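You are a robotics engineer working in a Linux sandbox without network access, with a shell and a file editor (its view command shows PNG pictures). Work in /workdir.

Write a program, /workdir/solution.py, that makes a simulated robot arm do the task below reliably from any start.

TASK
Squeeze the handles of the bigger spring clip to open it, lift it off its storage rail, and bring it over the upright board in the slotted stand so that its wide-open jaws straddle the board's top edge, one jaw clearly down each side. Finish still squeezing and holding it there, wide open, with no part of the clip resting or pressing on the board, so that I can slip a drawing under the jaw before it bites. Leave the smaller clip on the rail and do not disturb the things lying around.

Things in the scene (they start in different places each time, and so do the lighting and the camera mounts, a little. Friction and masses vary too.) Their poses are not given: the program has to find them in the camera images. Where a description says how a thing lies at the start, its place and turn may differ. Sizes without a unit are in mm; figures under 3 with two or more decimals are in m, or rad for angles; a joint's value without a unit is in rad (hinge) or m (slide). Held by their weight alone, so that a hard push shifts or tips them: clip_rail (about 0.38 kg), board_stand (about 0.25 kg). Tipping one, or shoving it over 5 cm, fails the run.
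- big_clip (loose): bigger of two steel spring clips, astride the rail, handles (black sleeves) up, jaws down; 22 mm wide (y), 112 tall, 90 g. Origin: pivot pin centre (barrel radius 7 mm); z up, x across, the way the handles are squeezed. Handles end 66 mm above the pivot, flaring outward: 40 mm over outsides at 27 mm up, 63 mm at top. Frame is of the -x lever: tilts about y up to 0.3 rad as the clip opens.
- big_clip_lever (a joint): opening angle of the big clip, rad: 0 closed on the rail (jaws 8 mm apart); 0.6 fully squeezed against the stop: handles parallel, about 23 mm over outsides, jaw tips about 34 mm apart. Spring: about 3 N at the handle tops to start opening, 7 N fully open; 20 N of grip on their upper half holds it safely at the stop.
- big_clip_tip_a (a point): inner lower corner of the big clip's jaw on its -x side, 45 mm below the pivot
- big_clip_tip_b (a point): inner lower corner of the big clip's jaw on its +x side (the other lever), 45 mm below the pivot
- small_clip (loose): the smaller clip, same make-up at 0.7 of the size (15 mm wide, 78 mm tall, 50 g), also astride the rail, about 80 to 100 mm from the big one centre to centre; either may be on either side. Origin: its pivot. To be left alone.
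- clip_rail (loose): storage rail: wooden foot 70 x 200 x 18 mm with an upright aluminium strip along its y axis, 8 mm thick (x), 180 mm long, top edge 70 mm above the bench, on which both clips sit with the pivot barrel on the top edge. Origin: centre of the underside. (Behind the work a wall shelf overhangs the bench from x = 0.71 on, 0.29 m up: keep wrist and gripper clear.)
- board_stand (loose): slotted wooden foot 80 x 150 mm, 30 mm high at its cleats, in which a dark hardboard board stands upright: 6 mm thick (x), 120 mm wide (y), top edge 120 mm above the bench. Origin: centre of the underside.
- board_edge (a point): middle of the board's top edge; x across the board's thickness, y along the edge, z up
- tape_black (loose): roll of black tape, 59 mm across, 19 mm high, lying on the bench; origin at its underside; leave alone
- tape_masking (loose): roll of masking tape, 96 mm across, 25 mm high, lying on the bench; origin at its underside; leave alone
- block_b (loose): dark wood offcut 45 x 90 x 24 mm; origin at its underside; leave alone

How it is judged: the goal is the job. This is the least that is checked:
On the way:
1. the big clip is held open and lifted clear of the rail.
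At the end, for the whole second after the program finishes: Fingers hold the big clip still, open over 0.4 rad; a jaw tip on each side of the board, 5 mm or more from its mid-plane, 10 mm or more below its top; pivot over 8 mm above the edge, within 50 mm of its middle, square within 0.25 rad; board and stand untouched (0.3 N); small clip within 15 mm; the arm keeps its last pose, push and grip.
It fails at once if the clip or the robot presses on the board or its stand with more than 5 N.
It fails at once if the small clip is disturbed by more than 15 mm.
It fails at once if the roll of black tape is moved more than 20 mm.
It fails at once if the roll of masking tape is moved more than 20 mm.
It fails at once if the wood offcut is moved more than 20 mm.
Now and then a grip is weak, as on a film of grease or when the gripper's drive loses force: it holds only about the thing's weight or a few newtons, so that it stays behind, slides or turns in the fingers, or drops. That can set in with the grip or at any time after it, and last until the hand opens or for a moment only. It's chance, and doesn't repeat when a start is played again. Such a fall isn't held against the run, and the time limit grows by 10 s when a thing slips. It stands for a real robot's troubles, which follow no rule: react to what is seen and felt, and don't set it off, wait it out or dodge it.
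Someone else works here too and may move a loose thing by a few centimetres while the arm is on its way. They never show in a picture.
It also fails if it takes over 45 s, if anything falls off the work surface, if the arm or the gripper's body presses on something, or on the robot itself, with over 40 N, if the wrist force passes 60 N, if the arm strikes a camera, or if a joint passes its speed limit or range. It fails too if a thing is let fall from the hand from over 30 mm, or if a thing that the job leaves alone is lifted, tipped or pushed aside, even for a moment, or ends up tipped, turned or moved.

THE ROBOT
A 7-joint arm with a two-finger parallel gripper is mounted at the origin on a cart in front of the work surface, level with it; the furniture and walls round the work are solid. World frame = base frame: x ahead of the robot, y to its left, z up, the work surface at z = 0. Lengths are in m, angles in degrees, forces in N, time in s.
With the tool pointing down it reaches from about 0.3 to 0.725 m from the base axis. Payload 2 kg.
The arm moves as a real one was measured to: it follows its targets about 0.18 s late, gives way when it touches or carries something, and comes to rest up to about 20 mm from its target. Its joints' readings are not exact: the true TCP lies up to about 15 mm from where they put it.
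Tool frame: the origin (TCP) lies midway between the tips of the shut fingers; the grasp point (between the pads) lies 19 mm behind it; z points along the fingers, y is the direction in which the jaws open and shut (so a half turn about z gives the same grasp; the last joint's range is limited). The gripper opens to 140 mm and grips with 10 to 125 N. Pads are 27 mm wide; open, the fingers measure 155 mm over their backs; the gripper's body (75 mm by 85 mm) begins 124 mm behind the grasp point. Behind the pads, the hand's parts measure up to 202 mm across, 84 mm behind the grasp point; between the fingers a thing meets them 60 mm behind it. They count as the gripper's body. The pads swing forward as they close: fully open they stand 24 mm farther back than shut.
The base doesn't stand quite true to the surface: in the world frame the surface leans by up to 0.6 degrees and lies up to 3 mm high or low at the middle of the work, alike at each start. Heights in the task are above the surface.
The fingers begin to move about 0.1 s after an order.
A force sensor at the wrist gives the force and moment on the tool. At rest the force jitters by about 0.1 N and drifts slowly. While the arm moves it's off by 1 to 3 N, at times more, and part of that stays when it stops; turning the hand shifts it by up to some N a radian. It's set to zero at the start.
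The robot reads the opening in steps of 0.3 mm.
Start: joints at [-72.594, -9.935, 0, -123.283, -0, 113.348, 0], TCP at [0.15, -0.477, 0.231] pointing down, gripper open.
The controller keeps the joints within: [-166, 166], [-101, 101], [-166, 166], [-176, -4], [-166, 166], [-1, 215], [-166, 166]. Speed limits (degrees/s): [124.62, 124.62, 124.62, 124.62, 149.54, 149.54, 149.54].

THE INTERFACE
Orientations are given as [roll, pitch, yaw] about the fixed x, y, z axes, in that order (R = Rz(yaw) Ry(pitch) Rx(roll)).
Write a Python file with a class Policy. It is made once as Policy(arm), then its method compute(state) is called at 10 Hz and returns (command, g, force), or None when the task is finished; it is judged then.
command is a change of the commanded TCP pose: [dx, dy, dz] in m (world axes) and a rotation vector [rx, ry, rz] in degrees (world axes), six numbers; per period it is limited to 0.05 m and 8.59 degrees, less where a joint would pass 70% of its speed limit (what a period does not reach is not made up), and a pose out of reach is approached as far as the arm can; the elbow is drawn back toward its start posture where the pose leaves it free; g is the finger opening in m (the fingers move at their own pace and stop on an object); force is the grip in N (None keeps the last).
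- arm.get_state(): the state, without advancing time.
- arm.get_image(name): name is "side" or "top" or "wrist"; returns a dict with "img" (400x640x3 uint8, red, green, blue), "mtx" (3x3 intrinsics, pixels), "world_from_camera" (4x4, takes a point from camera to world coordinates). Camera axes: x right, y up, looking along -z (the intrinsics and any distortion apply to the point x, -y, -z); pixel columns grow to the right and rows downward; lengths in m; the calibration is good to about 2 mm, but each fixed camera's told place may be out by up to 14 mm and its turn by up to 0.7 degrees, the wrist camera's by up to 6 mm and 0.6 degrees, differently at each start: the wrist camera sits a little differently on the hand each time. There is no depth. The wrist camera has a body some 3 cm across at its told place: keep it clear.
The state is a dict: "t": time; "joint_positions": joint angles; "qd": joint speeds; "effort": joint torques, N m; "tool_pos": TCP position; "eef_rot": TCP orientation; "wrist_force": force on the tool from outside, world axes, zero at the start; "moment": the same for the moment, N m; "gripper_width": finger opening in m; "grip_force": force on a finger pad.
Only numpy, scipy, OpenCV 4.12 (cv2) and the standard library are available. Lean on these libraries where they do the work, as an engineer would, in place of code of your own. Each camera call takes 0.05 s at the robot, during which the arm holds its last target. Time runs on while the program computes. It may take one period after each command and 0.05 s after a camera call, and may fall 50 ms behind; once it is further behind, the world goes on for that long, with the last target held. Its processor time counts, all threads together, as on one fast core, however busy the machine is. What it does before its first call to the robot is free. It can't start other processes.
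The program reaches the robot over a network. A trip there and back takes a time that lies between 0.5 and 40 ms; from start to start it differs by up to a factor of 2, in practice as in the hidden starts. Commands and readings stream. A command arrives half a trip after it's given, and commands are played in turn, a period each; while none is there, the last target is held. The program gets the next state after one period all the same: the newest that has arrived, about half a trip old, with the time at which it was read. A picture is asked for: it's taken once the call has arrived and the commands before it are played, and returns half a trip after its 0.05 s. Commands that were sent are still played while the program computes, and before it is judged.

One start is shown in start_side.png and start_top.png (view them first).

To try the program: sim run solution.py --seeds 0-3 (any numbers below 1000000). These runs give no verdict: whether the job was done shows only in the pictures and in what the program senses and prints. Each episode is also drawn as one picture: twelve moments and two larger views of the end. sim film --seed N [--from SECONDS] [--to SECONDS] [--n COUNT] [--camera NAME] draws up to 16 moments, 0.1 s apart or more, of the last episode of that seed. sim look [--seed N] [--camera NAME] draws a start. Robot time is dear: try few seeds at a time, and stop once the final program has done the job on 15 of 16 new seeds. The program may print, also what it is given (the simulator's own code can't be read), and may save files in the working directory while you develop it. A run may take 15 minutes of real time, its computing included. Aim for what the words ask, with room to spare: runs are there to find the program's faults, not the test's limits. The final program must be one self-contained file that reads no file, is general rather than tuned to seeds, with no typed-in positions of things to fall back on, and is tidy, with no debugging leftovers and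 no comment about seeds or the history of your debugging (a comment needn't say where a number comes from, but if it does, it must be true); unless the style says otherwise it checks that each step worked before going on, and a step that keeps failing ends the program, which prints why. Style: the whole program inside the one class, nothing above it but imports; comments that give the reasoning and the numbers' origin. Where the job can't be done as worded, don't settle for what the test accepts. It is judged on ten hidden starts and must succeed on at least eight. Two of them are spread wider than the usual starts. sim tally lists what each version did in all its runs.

View /workdir/start_side.png

View /workdir/start_top.png

```bash
cd /workdir; ls -la; sim --help; sim run --help; sim look --help; sim film --help; nproc; python3 -c "import cv2,scipy,numpy;print(cv2.__version__,scipy.__version__,numpy.__version__)"
```

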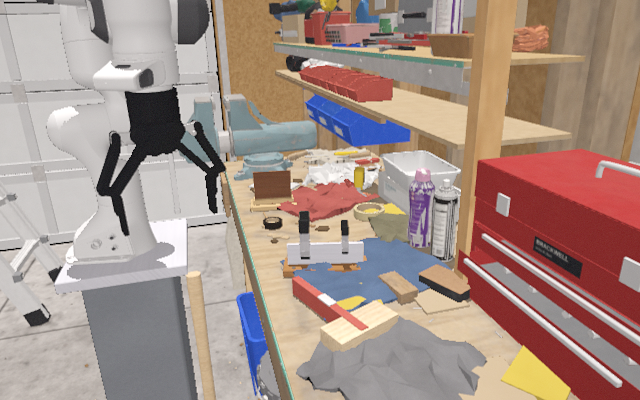

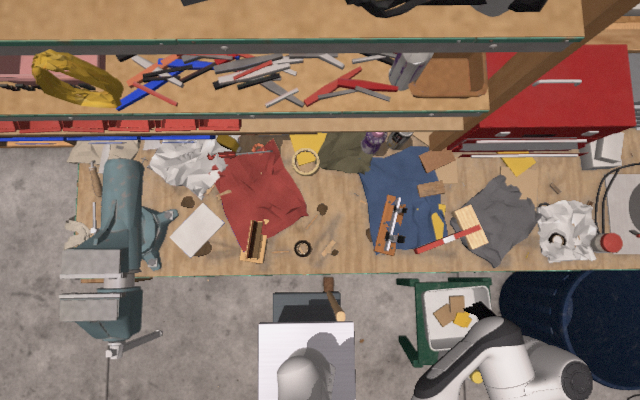

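```text
total 820
drwxr-xr-x  3 agent agent   4096 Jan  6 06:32 .
drwxr-xr-x 23 root  root    4096 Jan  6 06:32 ..
drwxr-xr-x  2 agent agent   4096 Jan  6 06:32 pics
-rw-r--r--  1 agent agent 410461 Jan  1  1970 start_side.png
-rw-r--r--  1 agent agent 411080 Jan  1  1970 start_top.png
usage: sim [-h] {run,look,film,tally} ...

positional arguments:
  {run,look,film,tally}

options:
  -h, --help            show this help message and exit
usage: sim run [-h] [--seeds SEEDS] [--film] program

positional arguments:
  program

options:
  -h, --help     show this help message and exit
  --seeds SEEDS
  --film
usage: sim look [-h] [--seed SEED] [--camera CAMERA]

options:
  -h, --help       show this help message and exit
  --seed SEED
  --camera CAMERA
usage: sim film [-h] [--seed SEED] [--from START] [--to STOP] [--n N]
                [--camera CAMERA]

options:
  -h, --help       show this help message and exit
  --seed SEED
  --from START
  --to STOP
  --n N
  --camera CAMERA
4
4.12.0 1.16.1 2.3.5
```

```bash
cd /workdir; for s in 0 1 2 3 4 5; do sim look --seed $s --camera top; sim look --seed $s --camera side; done; sim look --seed 0 --camera wrist; ls pics; sim tally
```

```text
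picture: /workdir/pics/look_1.png
picture: /workdir/pics/look_2.png
picture: /workdir/pics/look_3.png
picture: /workdir/pics/look_4.png
picture: /workdir/pics/look_5.png
picture: /workdir/pics/look_6.png
picture: /workdir/pics/look_7.png
picture: /workdir/pics/look_8.png
picture: /workdir/pics/look_9.png
picture: /workdir/pics/look_10.png
picture: /workdir/pics/look_11.png
picture: /workdir/pics/look_12.png
picture: /workdir/pics/look_13.png
look_1.png
look_10.png
look_11.png
look_12.png
look_13.png
look_2.png
look_3.png
look_4.png
look_5.png
look_6.png
look_7.png
look_8.png
look_9.png
no runs yet
```

```bash
cd /workdir; python3 -c "
import cv2,numpy as np
T=[cv2.imread(f'pics/look_{i}.png') for i in range(1,14)]
print([t.shape for t in T])
a=[cv2.resize(t[110:300,170:490],None,fx=2,fy=2,interpolation=cv2.INTER_CUBIC) for t in T[0:12:2]]
cv2.imwrite('m1.png',np.vstack([np.hstack(a[i:i+2]) for i in (0,2,4)]))
a=[cv2.resize(t[130:320,190:510],None,fx=2,fy=2,interpolation=cv2.INTER_CUBIC) for t in T[1:12:2]]
cv2.imwrite('m2.png',np.vstack([np.hstack(a[i:i+2]) for i in (0,2,4)]))
"
```

View /workdir/m1.png

View /workdir/m2.png

View /workdir/pics/look_13.png

```text
[(400, 640, 3), (400, 640, 3), (400, 640, 3), (400, 640, 3), (400, 640, 3), (400, 640, 3), (400, 640, 3), (400, 640, 3), (400, 640, 3), (400, 640, 3), (400, 640, 3), (400, 640, 3), (400, 640, 3)]
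```

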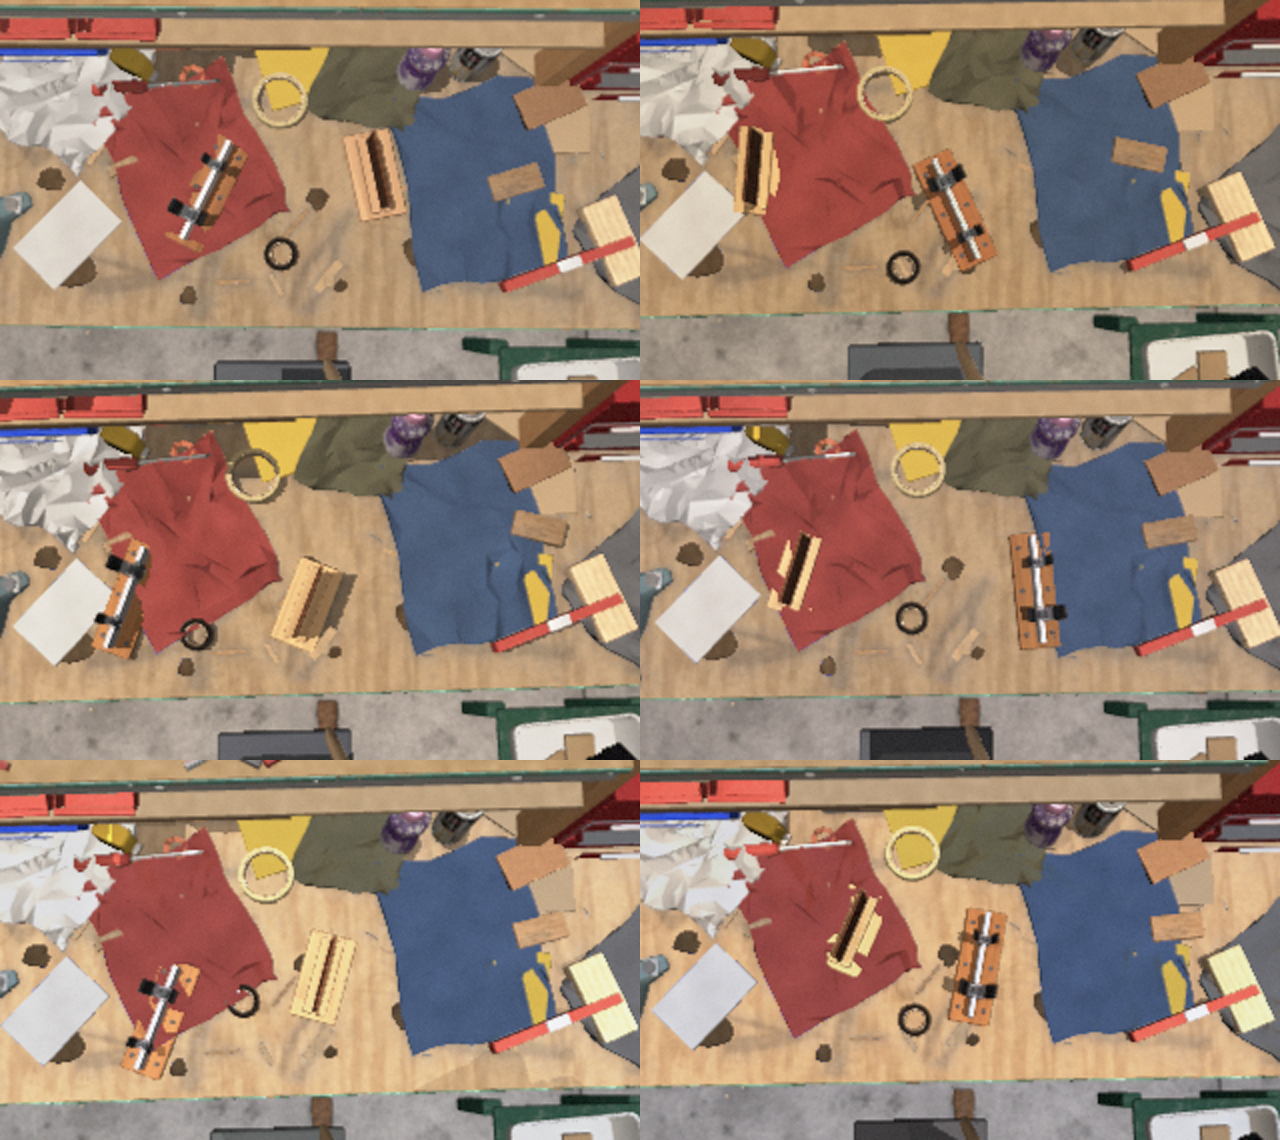

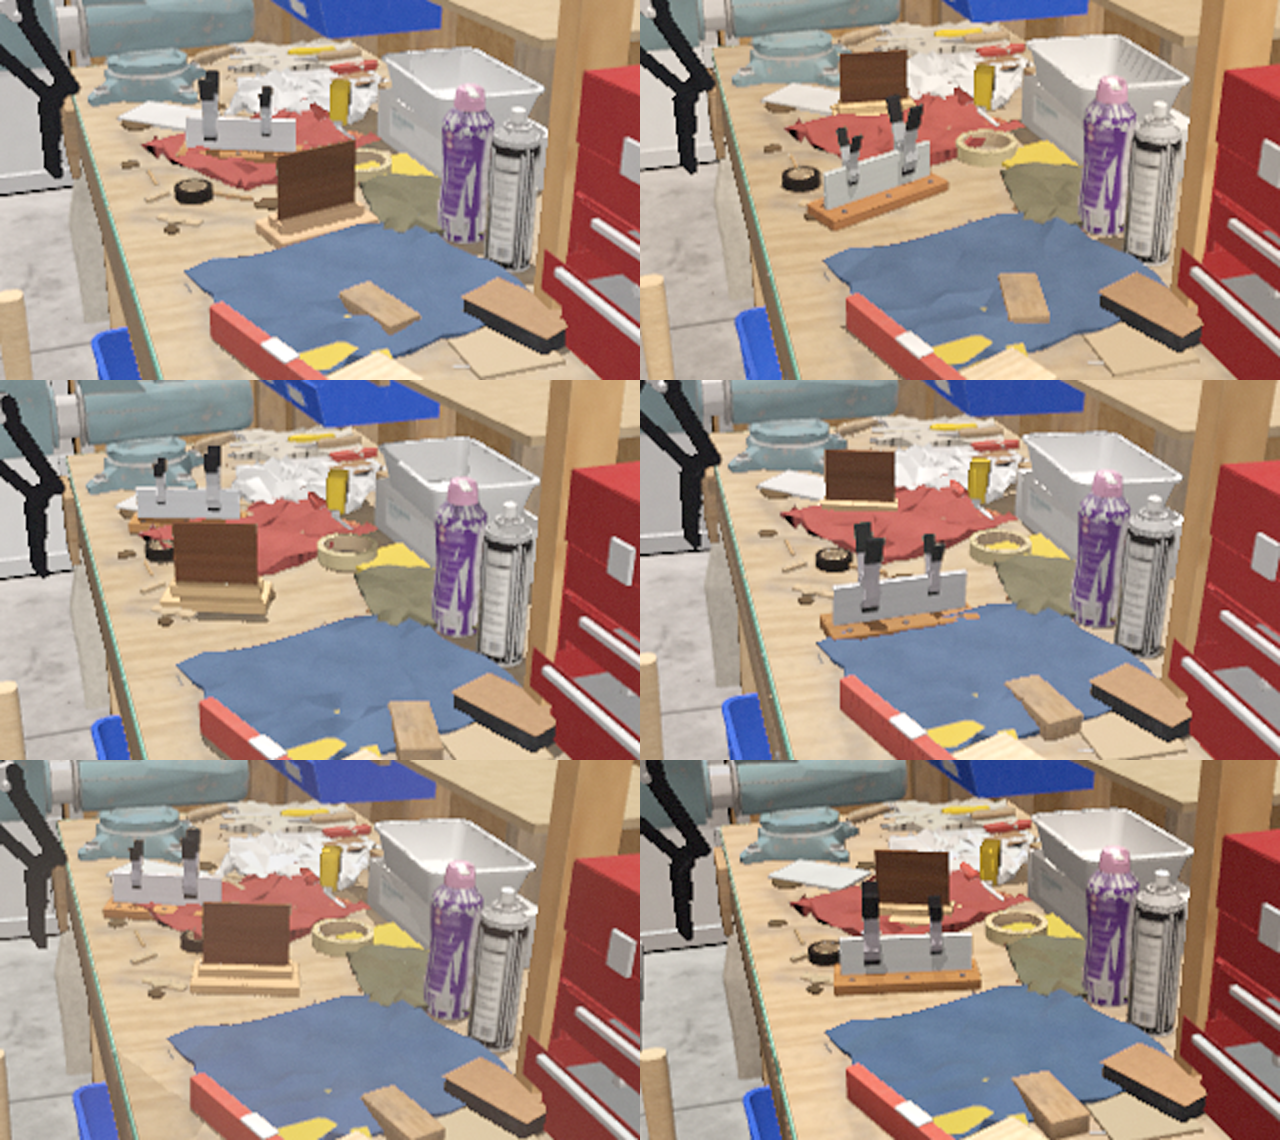

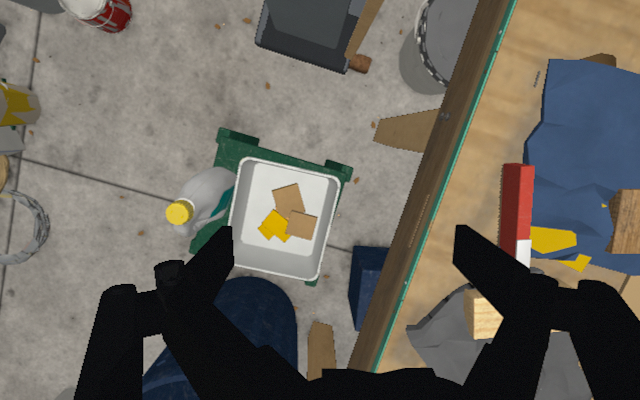

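```bash
cd /workdir; mkdir -p d; cat > probe0.py <<'E'
import numpy as np, pickle
from scipy.spatial.transform import Rotation as R
class Policy:
    def __init__(s,arm):
        s.arm=arm
    def compute(s,st):
        np.set_printoptions(precision=4,suppress=True)
        print(st)
        T=np.eye(4);T[:3,:3]=R.from_euler('xyz',st['eef_rot'],degrees=True).as_matrix();T[:3,3]=st['tool_pos']
        for n in ('side','top','wrist'):
            im=s.arm.get_image(n); print(n,{k:v for k,v in im.items() if k!='img'})
        print(np.linalg.inv(T)@im['world_from_camera'])
        return None
E
sim run probe0.py --seeds 0
```

```text
seed 0: ran (1.5 s)
  peaks (forces smoothed over 0.04 s; joint_speed as a share of its limit): {'wrist_N': 0.07, 'joint_speed': 0.0}
  printed:
    {'t': 0.0, 'joint_positions': array([ -72.5941,   -9.5418,    0.0006, -123.239 ,   -0.    ,  113.3594,
              0.0006]), 'qd': array([-0.0353, -0.0122, -0.0325,  0.0117,  0.0334,  0.0894, -0.0003]), 'effort': array([  0.0583, -26.9316,  -0.0141,  24.3145,   0.6423,   2.647 ,
            -0.0559]), 'tool_pos': array([ 0.1495, -0.4768,  0.2281]), 'eef_rot': array([179.9999,   0.3378, -72.5941]), 'wrist_force': array([0., 0., 0.]), 'moment': array([-0.0042, -0.0027, -0.0064]), 'grip_force': 0.0, 'gripper_width': 0.139896}
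    side {'mtx': array([[457.196 ,   0.    , 323.281 ],
           [  0.    , 457.196 , 196.1451],
           [  0.    ,   0.    ,   1.    ]]), 'world_from_camera': array([[ 0.9598,  0.1216, -0.253 ,  0.2036],
           [-0.2794,  0.3272, -0.9027, -1.2147],
           [-0.027 ,  0.9371,  0.348 ,  0.5524],
           [ 0.    ,  0.    ,  0.    ,  1.    ]])}
    top {'mtx': array([[406.5289,   0.    , 313.2371],
           [  0.    , 406.5289, 199.7281],
           [  0.    ,   0.    ,   1.    ]]), 'world_from_camera': array([[-0.003 ,  0.9939, -0.1103,  0.4127],
           [-0.9999, -0.0018,  0.0111,  0.0075],
           [ 0.0108,  0.1103,  0.9938,  1.4063],
           [ 0.    ,  0.    ,  0.    ,  1.    ]])}
    wrist {'mtx': array([[330.8946,   0.    , 320.0016],
           [  0.    , 330.8946, 195.2019],
           [  0.    ,   0.    ,   1.    ]]), 'world_from_camera': array([[ 0.9543, -0.2917, -0.0648,  0.1148],
           [ 0.2988,  0.9318,  0.2061, -0.4115],
           [ 0.0003, -0.2161,  0.9764,  0.4523],
           [ 0.    ,  0.    ,  0.    ,  1.    ]])}
    [[ 0.0003 -0.9751 -0.2218 -0.074 ]
     [-1.     -0.0004  0.0002  0.0135]
     [-0.0003  0.2218 -0.9751 -0.2238]
     [ 0.      0.      0.      1.    ]]
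1 run
```

```bash
cd /workdir; cat > base.py <<'E'
import numpy as np, pickle, time
from scipy.spatial.transform import Rotation as R
class Base:
    def __init__(s,arm):
        s.arm=arm; s.gen=None; s.g=0.14; s.f=20; s.log=[]; s.shots=[]
    def compute(s,st):
        s.st=st; s.p=np.array(st['tool_pos']); s.R=R.from_euler('xyz',st['eef_rot'],degrees=True)
        if s.gen is None:
            s.cp=s.p.copy(); s.cR=s.R; s.gen=s.run()
        s.log.append(dict(st,cp=s.cp.copy()))
        try: c=next(s.gen)
        except StopIteration:
            pickle.dump((s.log,s.shots),open('d/%s_%d.pkl'%(s.name,time.time()*1000%1e9),'wb')); return None
        s.cp+=c[:3]; s.cR=R.from_rotvec(c[3:],degrees=True)*s.cR
        return c,s.g,s.f
    def shot(s,*names):
        for n in names:
            im=s.arm.get_image(n); im['name']=n; im['st']=s.arm.get_state(); s.shots.append(im)
    def move(s,p,yaw,T):
        n=int(T*10); p0=s.cp.copy(); rv=(R.from_euler('xyz',[180,0,yaw],degrees=True)*s.cR.inv()).as_rotvec(degrees=True)
        u=np.linspace(0,1,n+1); u=u*u*(3-2*u)
        for d in np.diff(u): yield np.r_[(np.array(p)-p0)*d,rv*d]
    def wait(s,n):
        for i in range(n): yield np.zeros(6)
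    def settle(s,p,n):
        for i in range(n): yield np.r_[0.25*(np.array(p)-s.p),0,0,0]
E
cat base.py > probe1.py; cat >> probe1.py <<'E'
class Policy(Base):
    name='p1'
    def run(s):
        s.shot('top','side')
        yield from s.move([0.42,-0.2,0.33],0,2); yield from s.move([0.5,0,0.33],0,1); yield from s.wait(6)
        s.shot('wrist')
        for p,yaw in (([0.567,-0.153,0.26],14),([0.567,-0.153,0.19],14),([0.508,0.147,0.26],-30),([0.508,0.147,0.19],-30)):
            yield from s.move(p,yaw,1.6 if p[2]>0.2 else 0.8); yield from s.wait(8); yield from s.settle(p,15); s.shot('wrist')
        for g in (0.1,0.06,0.023,0):
            s.g=g; yield from s.wait(8); s.shot('wrist')
        s.shot('side','top')
E
sim run probe1.py --seeds 0; ls d pics
```

```text
seed 0: ran (22.97 s)
  peaks (forces smoothed over 0.04 s; joint_speed as a share of its limit): {'wrist_N': 1.8, 'joint_speed': 0.47}
seed 0 drawn, picture: /workdir/pics/film_2_0.png
1 run
d:
p1_217444732.pkl

pics:
film_2_0.png
look_1.png
look_10.png
look_11.png
look_12.png
look_13.png
look_2.png
look_3.png
look_4.png
look_5.png
look_6.png
look_7.png
look_8.png
look_9.png
```

```bash
cd /workdir; cat > show.py <<'E'
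import sys,pickle,cv2,numpy as np,glob
def mont(ims,c=3):
    ims=list(ims)
    while len(ims)%c: ims.append(ims[0]*0)
    return np.vstack([np.hstack(ims[i:i+c]) for i in range(0,len(ims),c)])
E
python3 -c "
from show import *
from scipy.spatial.transform import Rotation as R
np.set_printoptions(precision=4,suppress=True,linewidth=200)
log,sh=pickle.load(open(glob.glob('d/p1*')[0],'rb'))
cv2.imwrite('m1.png',mont([s['img'][...,::-1] for s in sh[2:]],3))
for l in log[::2]: print('%.2f'%l['t'],l['cp'],(l['tool_pos']-l['cp'])*1000,l['eef_rot'].round(2),l['wrist_force'].round(2),round(l['gripper_width'],4))
for s in sh:
  if s['name']=='wrist':
    st=s['st'];T=np.eye(4);T[:3,:3]=R.from_euler('xyz',st['eef_rot'],degrees=True).as_matrix();T[:3,3]=st['tool_pos']
    print((np.linalg.inv(T)@s['world_from_camera'])[:3,3],st['t'])
"
```

View /workdir/m1.png

```text
0.00 [ 0.1495 -0.4768  0.2281] [0. 0. 0.] [180.     0.34 -72.59] [0. 0. 0.] 0.1399
0.33 [ 0.1571 -0.4691  0.231 ] [-7.5782 -7.7599 -2.8486] [180.     0.34 -72.59] [-0.06  0.12  0.08] 0.1399
0.53 [ 0.1776 -0.448   0.2387] [-22.5736 -27.0588 -10.378 ] [179.94   0.31 -71.06] [-1.21 -0.26 -1.17] 0.1399
0.72 [ 0.2079 -0.417   0.2501] [-29.7717 -46.2724 -16.6816] [179.7    0.08 -65.76] [-1.26 -1.53 -0.63] 0.1399
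0.93 [ 0.2447 -0.3794  0.264 ] [-32.6486 -53.7389 -18.1139] [179.58   0.15 -57.73] [-0.57 -0.72 -1.17] 0.1399
1.12 [ 0.2847 -0.3384  0.2791] [-33.5939 -54.829  -16.9331] [179.62   0.03 -47.98] [-0.59  0.37 -0.09] 0.1399
1.32 [ 0.3248 -0.2974  0.2941] [-33.004  -52.1259 -16.3647] [179.59  -0.19 -37.37] [-1.2  -0.06 -0.05] 0.1399
1.52 [ 0.3616 -0.2598  0.308 ] [-32.0352 -45.1688 -18.9891] [179.42  -0.37 -26.75] [-1.16  0.69  0.04] 0.1399
1.73 [ 0.3919 -0.2288  0.3194] [-27.9658 -36.5972 -17.4786] [179.19  -0.56 -16.99] [ 0.08  0.77 -0.63] 0.1399
1.93 [ 0.4124 -0.2078  0.3271] [-21.5387 -25.3331 -11.2829] [178.8   -0.88  -8.95] [ 0.44  0.68 -0.  ] 0.1399
2.12 [ 0.42 -0.2   0.33] [ -9.3173 -11.5186  -5.4795] [178.77  -1.05  -3.47] [-1.02  0.52  0.02] 0.1399
2.33 [ 0.4283 -0.1792  0.33  ] [ -7.3567 -22.8159  -3.5195] [179.03  -1.01  -1.23] [-0.62 -0.27  0.04] 0.1399
2.52 [ 0.4482 -0.1296  0.33  ] [-18.8431 -56.1841  -4.3945] [179.31  -0.91   0.3 ] [-2.15 -2.22 -0.13] 0.1399
2.73 [ 0.4718 -0.0704  0.33  ] [-22.3868 -67.4464  -4.1285] [179.35  -1.01   0.79] [-0.43 -0.58 -1.3 ] 0.1399
2.92 [ 0.4917 -0.0208  0.33  ] [-19.5557 -54.0584  -3.3309] [178.98  -1.07   1.08] [ 0.45  0.02 -0.35] 0.1399
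3.12 [ 0.5  -0.    0.33] [-10.3128 -23.0341  -2.8615] [179.12  -1.21   1.2 ] [-0.47  1.08 -0.42] 0.1399
3.33 [ 0.5  -0.    0.33] [-0.6262  0.4253 -3.3219] [179.77  -1.23   1.24] [-0.24  0.37 -0.3 ] 0.1399
3.52 [ 0.5  -0.    0.33] [ 2.0666  0.9988 -3.8837] [-179.72   -1.19    1.09] [-0.68 -0.13 -0.42] 0.1399
3.73 [ 0.5  -0.    0.33] [ 2.3998 -0.3766 -3.5154] [-179.49   -1.22    1.  ] [-1.2  -0.45 -0.32] 0.1399
3.99 [ 0.5029 -0.0066  0.327 ] [-0.6217  6.8577 -0.1818] [-179.5    -1.24    1.1 ] [-0.97  0.36 -0.02] 0.1399
4.19 [ 0.5105 -0.0239  0.3191] [-8.2552 18.1595  5.7084] [-179.66   -0.97    0.91] [-0.9  -0.08  0.09] 0.1399
4.39 [ 0.5212 -0.0484  0.3079] [-17.5968  26.2802  10.2239] [-179.68   -0.19    1.52] [-1.53  0.67 -0.07] 0.1399
4.59 [ 0.5335 -0.0765  0.295 ] [-21.8493  29.3982  12.2304] [-179.5     0.12    3.52] [-0.65 -0.13 -0.49] 0.1399
4.79 [ 0.5458 -0.1046  0.2821] [-22.1921  29.8645  11.4297] [-179.33    0.13    6.02] [-1.2  -0.46 -0.45] 0.1399
4.99 [ 0.5565 -0.1291  0.2709] [-20.7498  28.0551   9.111 ] [-179.19    0.14    8.58] [-0.09 -0.5   0.09] 0.1399
5.19 [ 0.5641 -0.1464  0.263 ] [-17.3901  22.7676   5.3879] [-179.09    0.17   10.83] [-1.08 -1.5  -0.34] 0.1399
5.39 [ 0.567 -0.153  0.26 ] [-12.0993  12.8775  -0.0515] [-178.96    0.22   12.4 ] [-0.91 -0.39 -0.58] 0.1399
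5.59 [ 0.567 -0.153  0.26 ] [-7.8005  6.0869 -3.6886] [-178.86    0.27   13.03] [-1.25 -0.51 -0.27] 0.1399
5.79 [ 0.567 -0.153  0.26 ] [-6.2998  5.5476 -3.0375] [-178.9     0.17   13.14] [-0.83 -0.62  0.2 ] 0.1399
5.99 [ 0.567 -0.153  0.26 ] [-5.8915  5.3313 -2.4857] [-178.93    0.11   13.15] [-0.73 -0.01 -0.33] 0.1399
6.19 [ 0.567 -0.153  0.26 ] [-6.0452  4.7405 -2.4811] [-178.94    0.11   13.14] [-0.82 -0.35 -0.48] 0.1399
6.39 [ 0.57   -0.1553  0.2612] [-9.0805  6.2898 -3.5124] [-178.96    0.09   13.13] [-0.84 -0.41 -0.28] 0.1399
6.59 [ 0.5728 -0.1571  0.2622] [-9.4212  6.3093 -2.8014] [-179.08   -0.13   13.13] [-1.09 -0.25 -0.29] 0.1399
6.79 [ 0.5742 -0.1579  0.2623] [-7.0727  4.9611 -2.1513] [-179.17   -0.32   13.12] [-1.07 -0.39 -0.16] 0.1399
6.99 [ 0.5738 -0.1578  0.2623] [-4.324   3.6902 -2.4569] [-179.19   -0.37   13.12] [-0.78 -0.24 -0.01] 0.1399
7.19 [ 0.5724 -0.1572  0.2624] [-2.6038  3.1106 -2.8629] [-179.19   -0.35   13.13] [-0.95 -0.21  0.09] 0.1399
7.39 [ 0.571  -0.1567  0.2626] [-1.1189  2.8179 -3.1011] [-179.2    -0.35   13.16] [-0.97 -0.31 -0.09] 0.1399
7.59 [ 0.5696 -0.1563  0.2629] [ 0.3556  2.456  -3.3273] [-179.21   -0.34   13.16] [-0.87 -0.3  -0.2 ] 0.1399
7.86 [ 0.5688 -0.1559  0.2598] [ 1.1504  2.0844 -0.3184] [-179.23   -0.33   13.16] [-0.91 -0.33 -0.24] 0.1399
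8.06 [ 0.5683 -0.1551  0.2399] [ 1.1934  1.4263 18.9255] [-179.19   -0.26   13.17] [-0.44 -0.21  0.33] 0.1399
8.26 [ 0.5676 -0.154   0.2131] [ 0.5288  1.1647 31.5695] [-179.08   -0.04   13.2 ] [-0.3  -0.61  0.71] 0.1399
8.46 [ 0.5671 -0.1531  0.1931] [ 0.8912  1.3748 23.1505] [-178.99    0.1    13.25] [-1.09 -0.32 -0.04] 0.1399
8.66 [ 0.567 -0.153  0.19 ] [-0.4181  2.3819  3.5487] [-178.83    0.36   13.29] [-0.97 -1.09 -1.36] 0.1399
8.86 [ 0.567 -0.153  0.19 ] [-1.3204  2.7144 -1.4536] [-178.79    0.46   13.3 ] [-0.88 -0.36 -0.07] 0.1399
9.06 [ 0.567 -0.153  0.19 ] [-1.0032  2.5513 -1.3802] [-178.82    0.42   13.29] [-1.01 -0.36 -0.18] 0.1399
9.26 [ 0.567 -0.153  0.19 ] [-0.9919  2.4847 -1.3862] [-178.83    0.42   13.29] [-1.11 -0.48  0.  ] 0.1399
9.46 [ 0.5672 -0.1536  0.1903] [-1.2435  3.0755 -1.73  ] [-178.84    0.42   13.29] [-0.93 -0.38 -0.05] 0.1399
9.66 [ 0.5678 -0.1548  0.191 ] [-1.8594  3.8376 -2.418 ] [-178.85    0.43   13.25] [-0.9  -0.76 -0.  ] 0.1399
9.86 [ 0.5683 -0.1557  0.1917] [-2.7426  3.6557 -3.1248] [-178.87    0.44   13.16] [-1.18 -0.53 -0.07] 0.1399
10.06 [ 0.5691 -0.1561  0.1924] [-3.6863  3.2335 -3.83  ] [-178.87    0.44   13.13] [-0.68 -0.28  0.17] 0.1399
10.26 [ 0.5699 -0.1561  0.1931] [-4.546   3.1329 -4.5365] [-178.88    0.45   13.13] [-1.05 -0.4   0.12] 0.1399
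10.46 [ 0.5707 -0.1561  0.1938] [-5.3104  3.3588 -5.2329] [-178.89    0.45   13.15] [-0.86 -0.47  0.23] 0.1399
10.66 [ 0.5715 -0.1563  0.1945] [-5.5662  3.5322 -5.4101] [-178.92    0.4    13.17] [-0.5  -0.69  0.17] 0.1399
10.86 [ 0.5719 -0.1564  0.1948] [-5.0878  3.457  -4.7802] [-178.98    0.29   13.18] [-0.92 -0.38  0.19] 0.1399
11.12 [ 0.5692 -0.1433  0.1976] [-1.715  -9.3505 -7.0171] [-179.02    0.24   13.22] [-1.07 -0.76 -0.29] 0.1399
11.32 [ 0.5619 -0.109   0.205 ] [  7.9494 -35.4552 -13.3296] [-179.07    0.17   12.43] [-1.86 -1.78 -0.69] 0.1399
11.53 [ 0.5517 -0.0604  0.2155] [ 22.22   -52.8001 -16.5521] [-179.26   -0.23    7.82] [-0.75 -1.58 -1.08] 0.1399
11.72 [ 0.54   -0.0047  0.2274] [ 29.7464 -55.6674 -17.067 ] [-179.3    -0.6     1.14] [-0.37 -1.38  0.79] 0.1399
11.93 [0.5282 0.051  0.2394] [ 28.7681 -52.5416 -15.0999] [-179.44   -0.59   -6.6 ] [-0.02 -1.17  0.31] 0.1399
12.12 [0.518  0.0996 0.2498] [ 24.7026 -45.2719 -12.2765] [-179.71   -0.68  -14.41] [-0.16 -0.42 -0.18] 0.1399
12.32 [0.5107 0.134  0.2572] [ 19.2943 -32.1362  -9.564 ] [-179.88   -0.89  -21.27] [-0.95  1.1   0.18] 0.1399
12.53 [0.508 0.147 0.26 ] [ 11.8412 -12.7049  -7.4214] [-179.93   -1.04  -26.13] [-1.18  1.64 -0.09] 0.1399
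12.72 [0.508 0.147 0.26 ] [ 7.5546 -0.3874 -5.8771] [-179.91   -1.08  -28.15] [-0.84  0.65  0.15] 0.1399
12.93 [0.508 0.147 0.26 ] [ 7.6546 -1.0752 -5.8264] [-179.88   -1.05  -28.58] [-0.46 -0.21 -0.21] 0.1399
13.12 [0.508 0.147 0.26 ] [ 7.9295 -2.2038 -5.6773] [-179.82   -1.    -28.71] [-0.37 -0.13  0.05] 0.1399
13.32 [0.508 0.147 0.26 ] [ 7.7275 -1.5414 -5.5302] [-179.76   -0.95  -28.71] [-0.66 -0.32 -0.2 ] 0.1399
13.53 [0.5042 0.1477 0.2628] [11.1047 -1.6373 -8.2375] [-179.74   -0.88  -28.72] [-0.72 -0.   -0.01] 0.1399
13.72 [0.5007 0.1481 0.2654] [12.4338 -1.0682 -9.7244] [-179.81   -0.76  -28.71] [-0.82 -0.07 -0.36] 0.1399
13.93 [0.4985 0.1479 0.2672] [12.0228 -0.1352 -7.767 ] [-179.83   -0.77  -28.7 ] [-0.81 -0.22  0.12] 0.1399
14.12 [0.4975 0.1475 0.267 ] [11.2559  0.4847 -4.404 ] [-179.79   -0.81  -28.7 ] [-0.76  0.23 -0.06] 0.1399
14.32 [0.4972 0.147  0.2655] [11.1862  0.8549 -2.0568] [-179.74   -0.79  -28.72] [-0.55  0.17 -0.31] 0.1399
14.53 [0.497  0.1466 0.2638] [11.3537  1.0674 -0.334 ] [-179.7    -0.74  -28.75] [-0.71  0.02  0.13] 0.1399
14.72 [0.4969 0.1463 0.2622] [10.5079  1.0079  0.1121] [-179.75   -0.6   -28.76] [-0.71 -0.12 -0.19] 0.1399
14.99 [0.4975 0.1463 0.2585] [8.3688 0.6247 1.8907] [-179.86   -0.4   -28.77] [-0.43  0.07 -0.08] 0.1399
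15.19 [0.5005 0.1465 0.2389] [ 2.9902 -0.2819 18.507 ] [179.91  -0.12 -28.78] [0.05 0.41 0.8 ] 0.1399
15.39 [0.5045 0.1468 0.2127] [-4.4745 -1.9018 30.8332] [179.62   0.26 -28.83] [-0.61 -0.52  0.87] 0.1399
15.59 [0.5075 0.147  0.1931] [-4.9629 -1.5652 24.3458] [179.7    0.4  -28.87] [-0.4  -0.44 -0.  ] 0.1399
15.79 [0.508 0.147 0.19 ] [-3.34   -1.0147  4.7756] [179.58   0.76 -28.92] [-0.06  0.3  -1.11] 0.1399
15.99 [0.508 0.147 0.19 ] [-2.844  -0.7516 -0.9776] [179.49   0.94 -28.93] [-0.96  0.18  0.09] 0.1399
16.19 [0.508 0.147 0.19 ] [-2.6404 -0.392  -0.8969] [179.54   0.92 -28.92] [-0.4   0.31 -0.25] 0.1399
16.39 [0.508 0.147 0.19 ] [-2.648  -0.2838 -0.8821] [179.55   0.92 -28.92] [-0.74  0.21  0.12] 0.1399
16.59 [0.5087 0.1471 0.1902] [-3.3085 -0.3349 -1.0937] [179.56   0.93 -28.92] [-0.72  0.11 -0.09] 0.1399
16.79 [0.51   0.1472 0.1907] [-4.5541 -0.4778 -1.5065] [179.58   0.93 -28.93] [-0.76  0.09 -0.39] 0.1399
16.99 [0.5112 0.1474 0.1911] [-5.5719 -0.751  -1.8756] [179.61   0.91 -28.95] [-0.62 -0.05 -0.01] 0.1399
17.19 [0.5124 0.1476 0.1915] [-6.4771 -1.0512 -2.212 ] [179.64   0.9  -28.97] [-0.57  0.07  0.07] 0.1399
17.39 [0.5134 0.1478 0.1918] [-7.312  -1.3054 -2.532 ] [179.66   0.88 -28.98] [-0.41 -0.19  0.07] 0.1399
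17.59 [0.5143 0.1481 0.1922] [-8.0982 -1.4912 -2.8353] [179.69   0.87 -28.98] [-0.59  0.07 -0.29] 0.1399
17.79 [0.5152 0.1483 0.1925] [-8.6003 -1.5875 -2.7828] [179.73   0.84 -28.98] [-0.86  0.   -0.27] 0.1399
17.99 [0.5158 0.1484 0.1925] [-8.5126 -1.5157 -2.1062] [179.8    0.78 -28.98] [-0.62  0.2   0.02] 0.1399
18.26 [0.5158 0.1484 0.1925] [-8.0012 -1.3696 -1.5765] [179.85   0.74 -28.98] [-0.49 -0.01 -0.3 ] 0.1219
18.46 [0.5158 0.1484 0.1925] [-7.9946 -1.3419 -1.5541] [179.85   0.74 -28.98] [-0.61  0.01 -0.16] 0.1
18.66 [0.5158 0.1484 0.1925] [-7.9966 -1.3301 -1.5532] [179.86   0.75 -28.98] [-0.42 -0.01 -0.4 ] 0.1
18.86 [0.5158 0.1484 0.1925] [-8.0092 -1.299  -1.5545] [179.86   0.75 -28.98] [-0.6   0.11  0.03] 0.1
19.12 [0.5158 0.1484 0.1925] [-8.0051 -1.2692 -1.5433] [179.87   0.75 -28.98] [-0.44 -0.19 -0.2 ] 0.0817
19.32 [0.5158 0.1484 0.1925] [-8.0073 -1.2482 -1.5372] [179.87   0.76 -28.98] [-0.53  0.13 -0.23] 0.06
19.52 [0.5158 0.1484 0.1925] [-8.0076 -1.2397 -1.5362] [179.87   0.76 -28.98] [-0.4  -0.23 -0.14] 0.06
19.73 [0.5158 0.1484 0.1925] [-8.0254 -1.2264 -1.5472] [179.87   0.76 -28.97] [-0.52  0.02 -0.05] 0.06
19.99 [0.5158 0.1484 0.1925] [-8.0175 -1.2214 -1.5388] [179.87   0.76 -28.97] [-0.33  0.08 -0.16] 0.0418
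20.19 [0.5158 0.1484 0.1925] [-8.0167 -1.2172 -1.5313] [179.88   0.76 -28.97] [-0.38  0.04 -0.  ] 0.023
20.39 [0.5158 0.1484 0.1925] [-8.0141 -1.2252 -1.5334] [179.87   0.76 -28.97] [-0.5  -0.06  0.11] 0.023
20.59 [0.5158 0.1484 0.1925] [-8.0124 -1.2165 -1.5346] [179.88   0.76 -28.97] [-0.23 -0.07 -0.05] 0.023
20.86 [0.5158 0.1484 0.1925] [-8.0151 -1.2177 -1.5315] [179.88   0.76 -28.96] [-0.43 -0.08  0.05] 0.0048
21.06 [0.5158 0.1484 0.1925] [-8.0191 -1.2162 -1.5329] [179.88   0.76 -28.96] [-0.49 -0.05 -0.  ] 0.0
21.26 [0.5158 0.1484 0.1925] [-8.0174 -1.2214 -1.531 ] [179.88   0.76 -28.96] [-0.47 -0.03 -0.11] 0.0
21.46 [0.5158 0.1484 0.1925] [-8.0127 -1.2187 -1.5288] [179.88   0.76 -28.96] [-0.45  0.27 -0.28] 0.0
[-0.0739  0.0136 -0.2237] 3.7917
[-0.074   0.0135 -0.2238] 7.7583
[-0.0741  0.0135 -0.2236] 10.925
[-0.0739  0.0134 -0.2241] 14.8917
[-0.0741  0.0136 -0.2236] 18.0583
[-0.074   0.0135 -0.2238] 18.925
[-0.074   0.0135 -0.2238] 19.7917
[-0.074   0.0135 -0.2238] 20.6583
[-0.074   0.0135 -0.2238] 21.525
```

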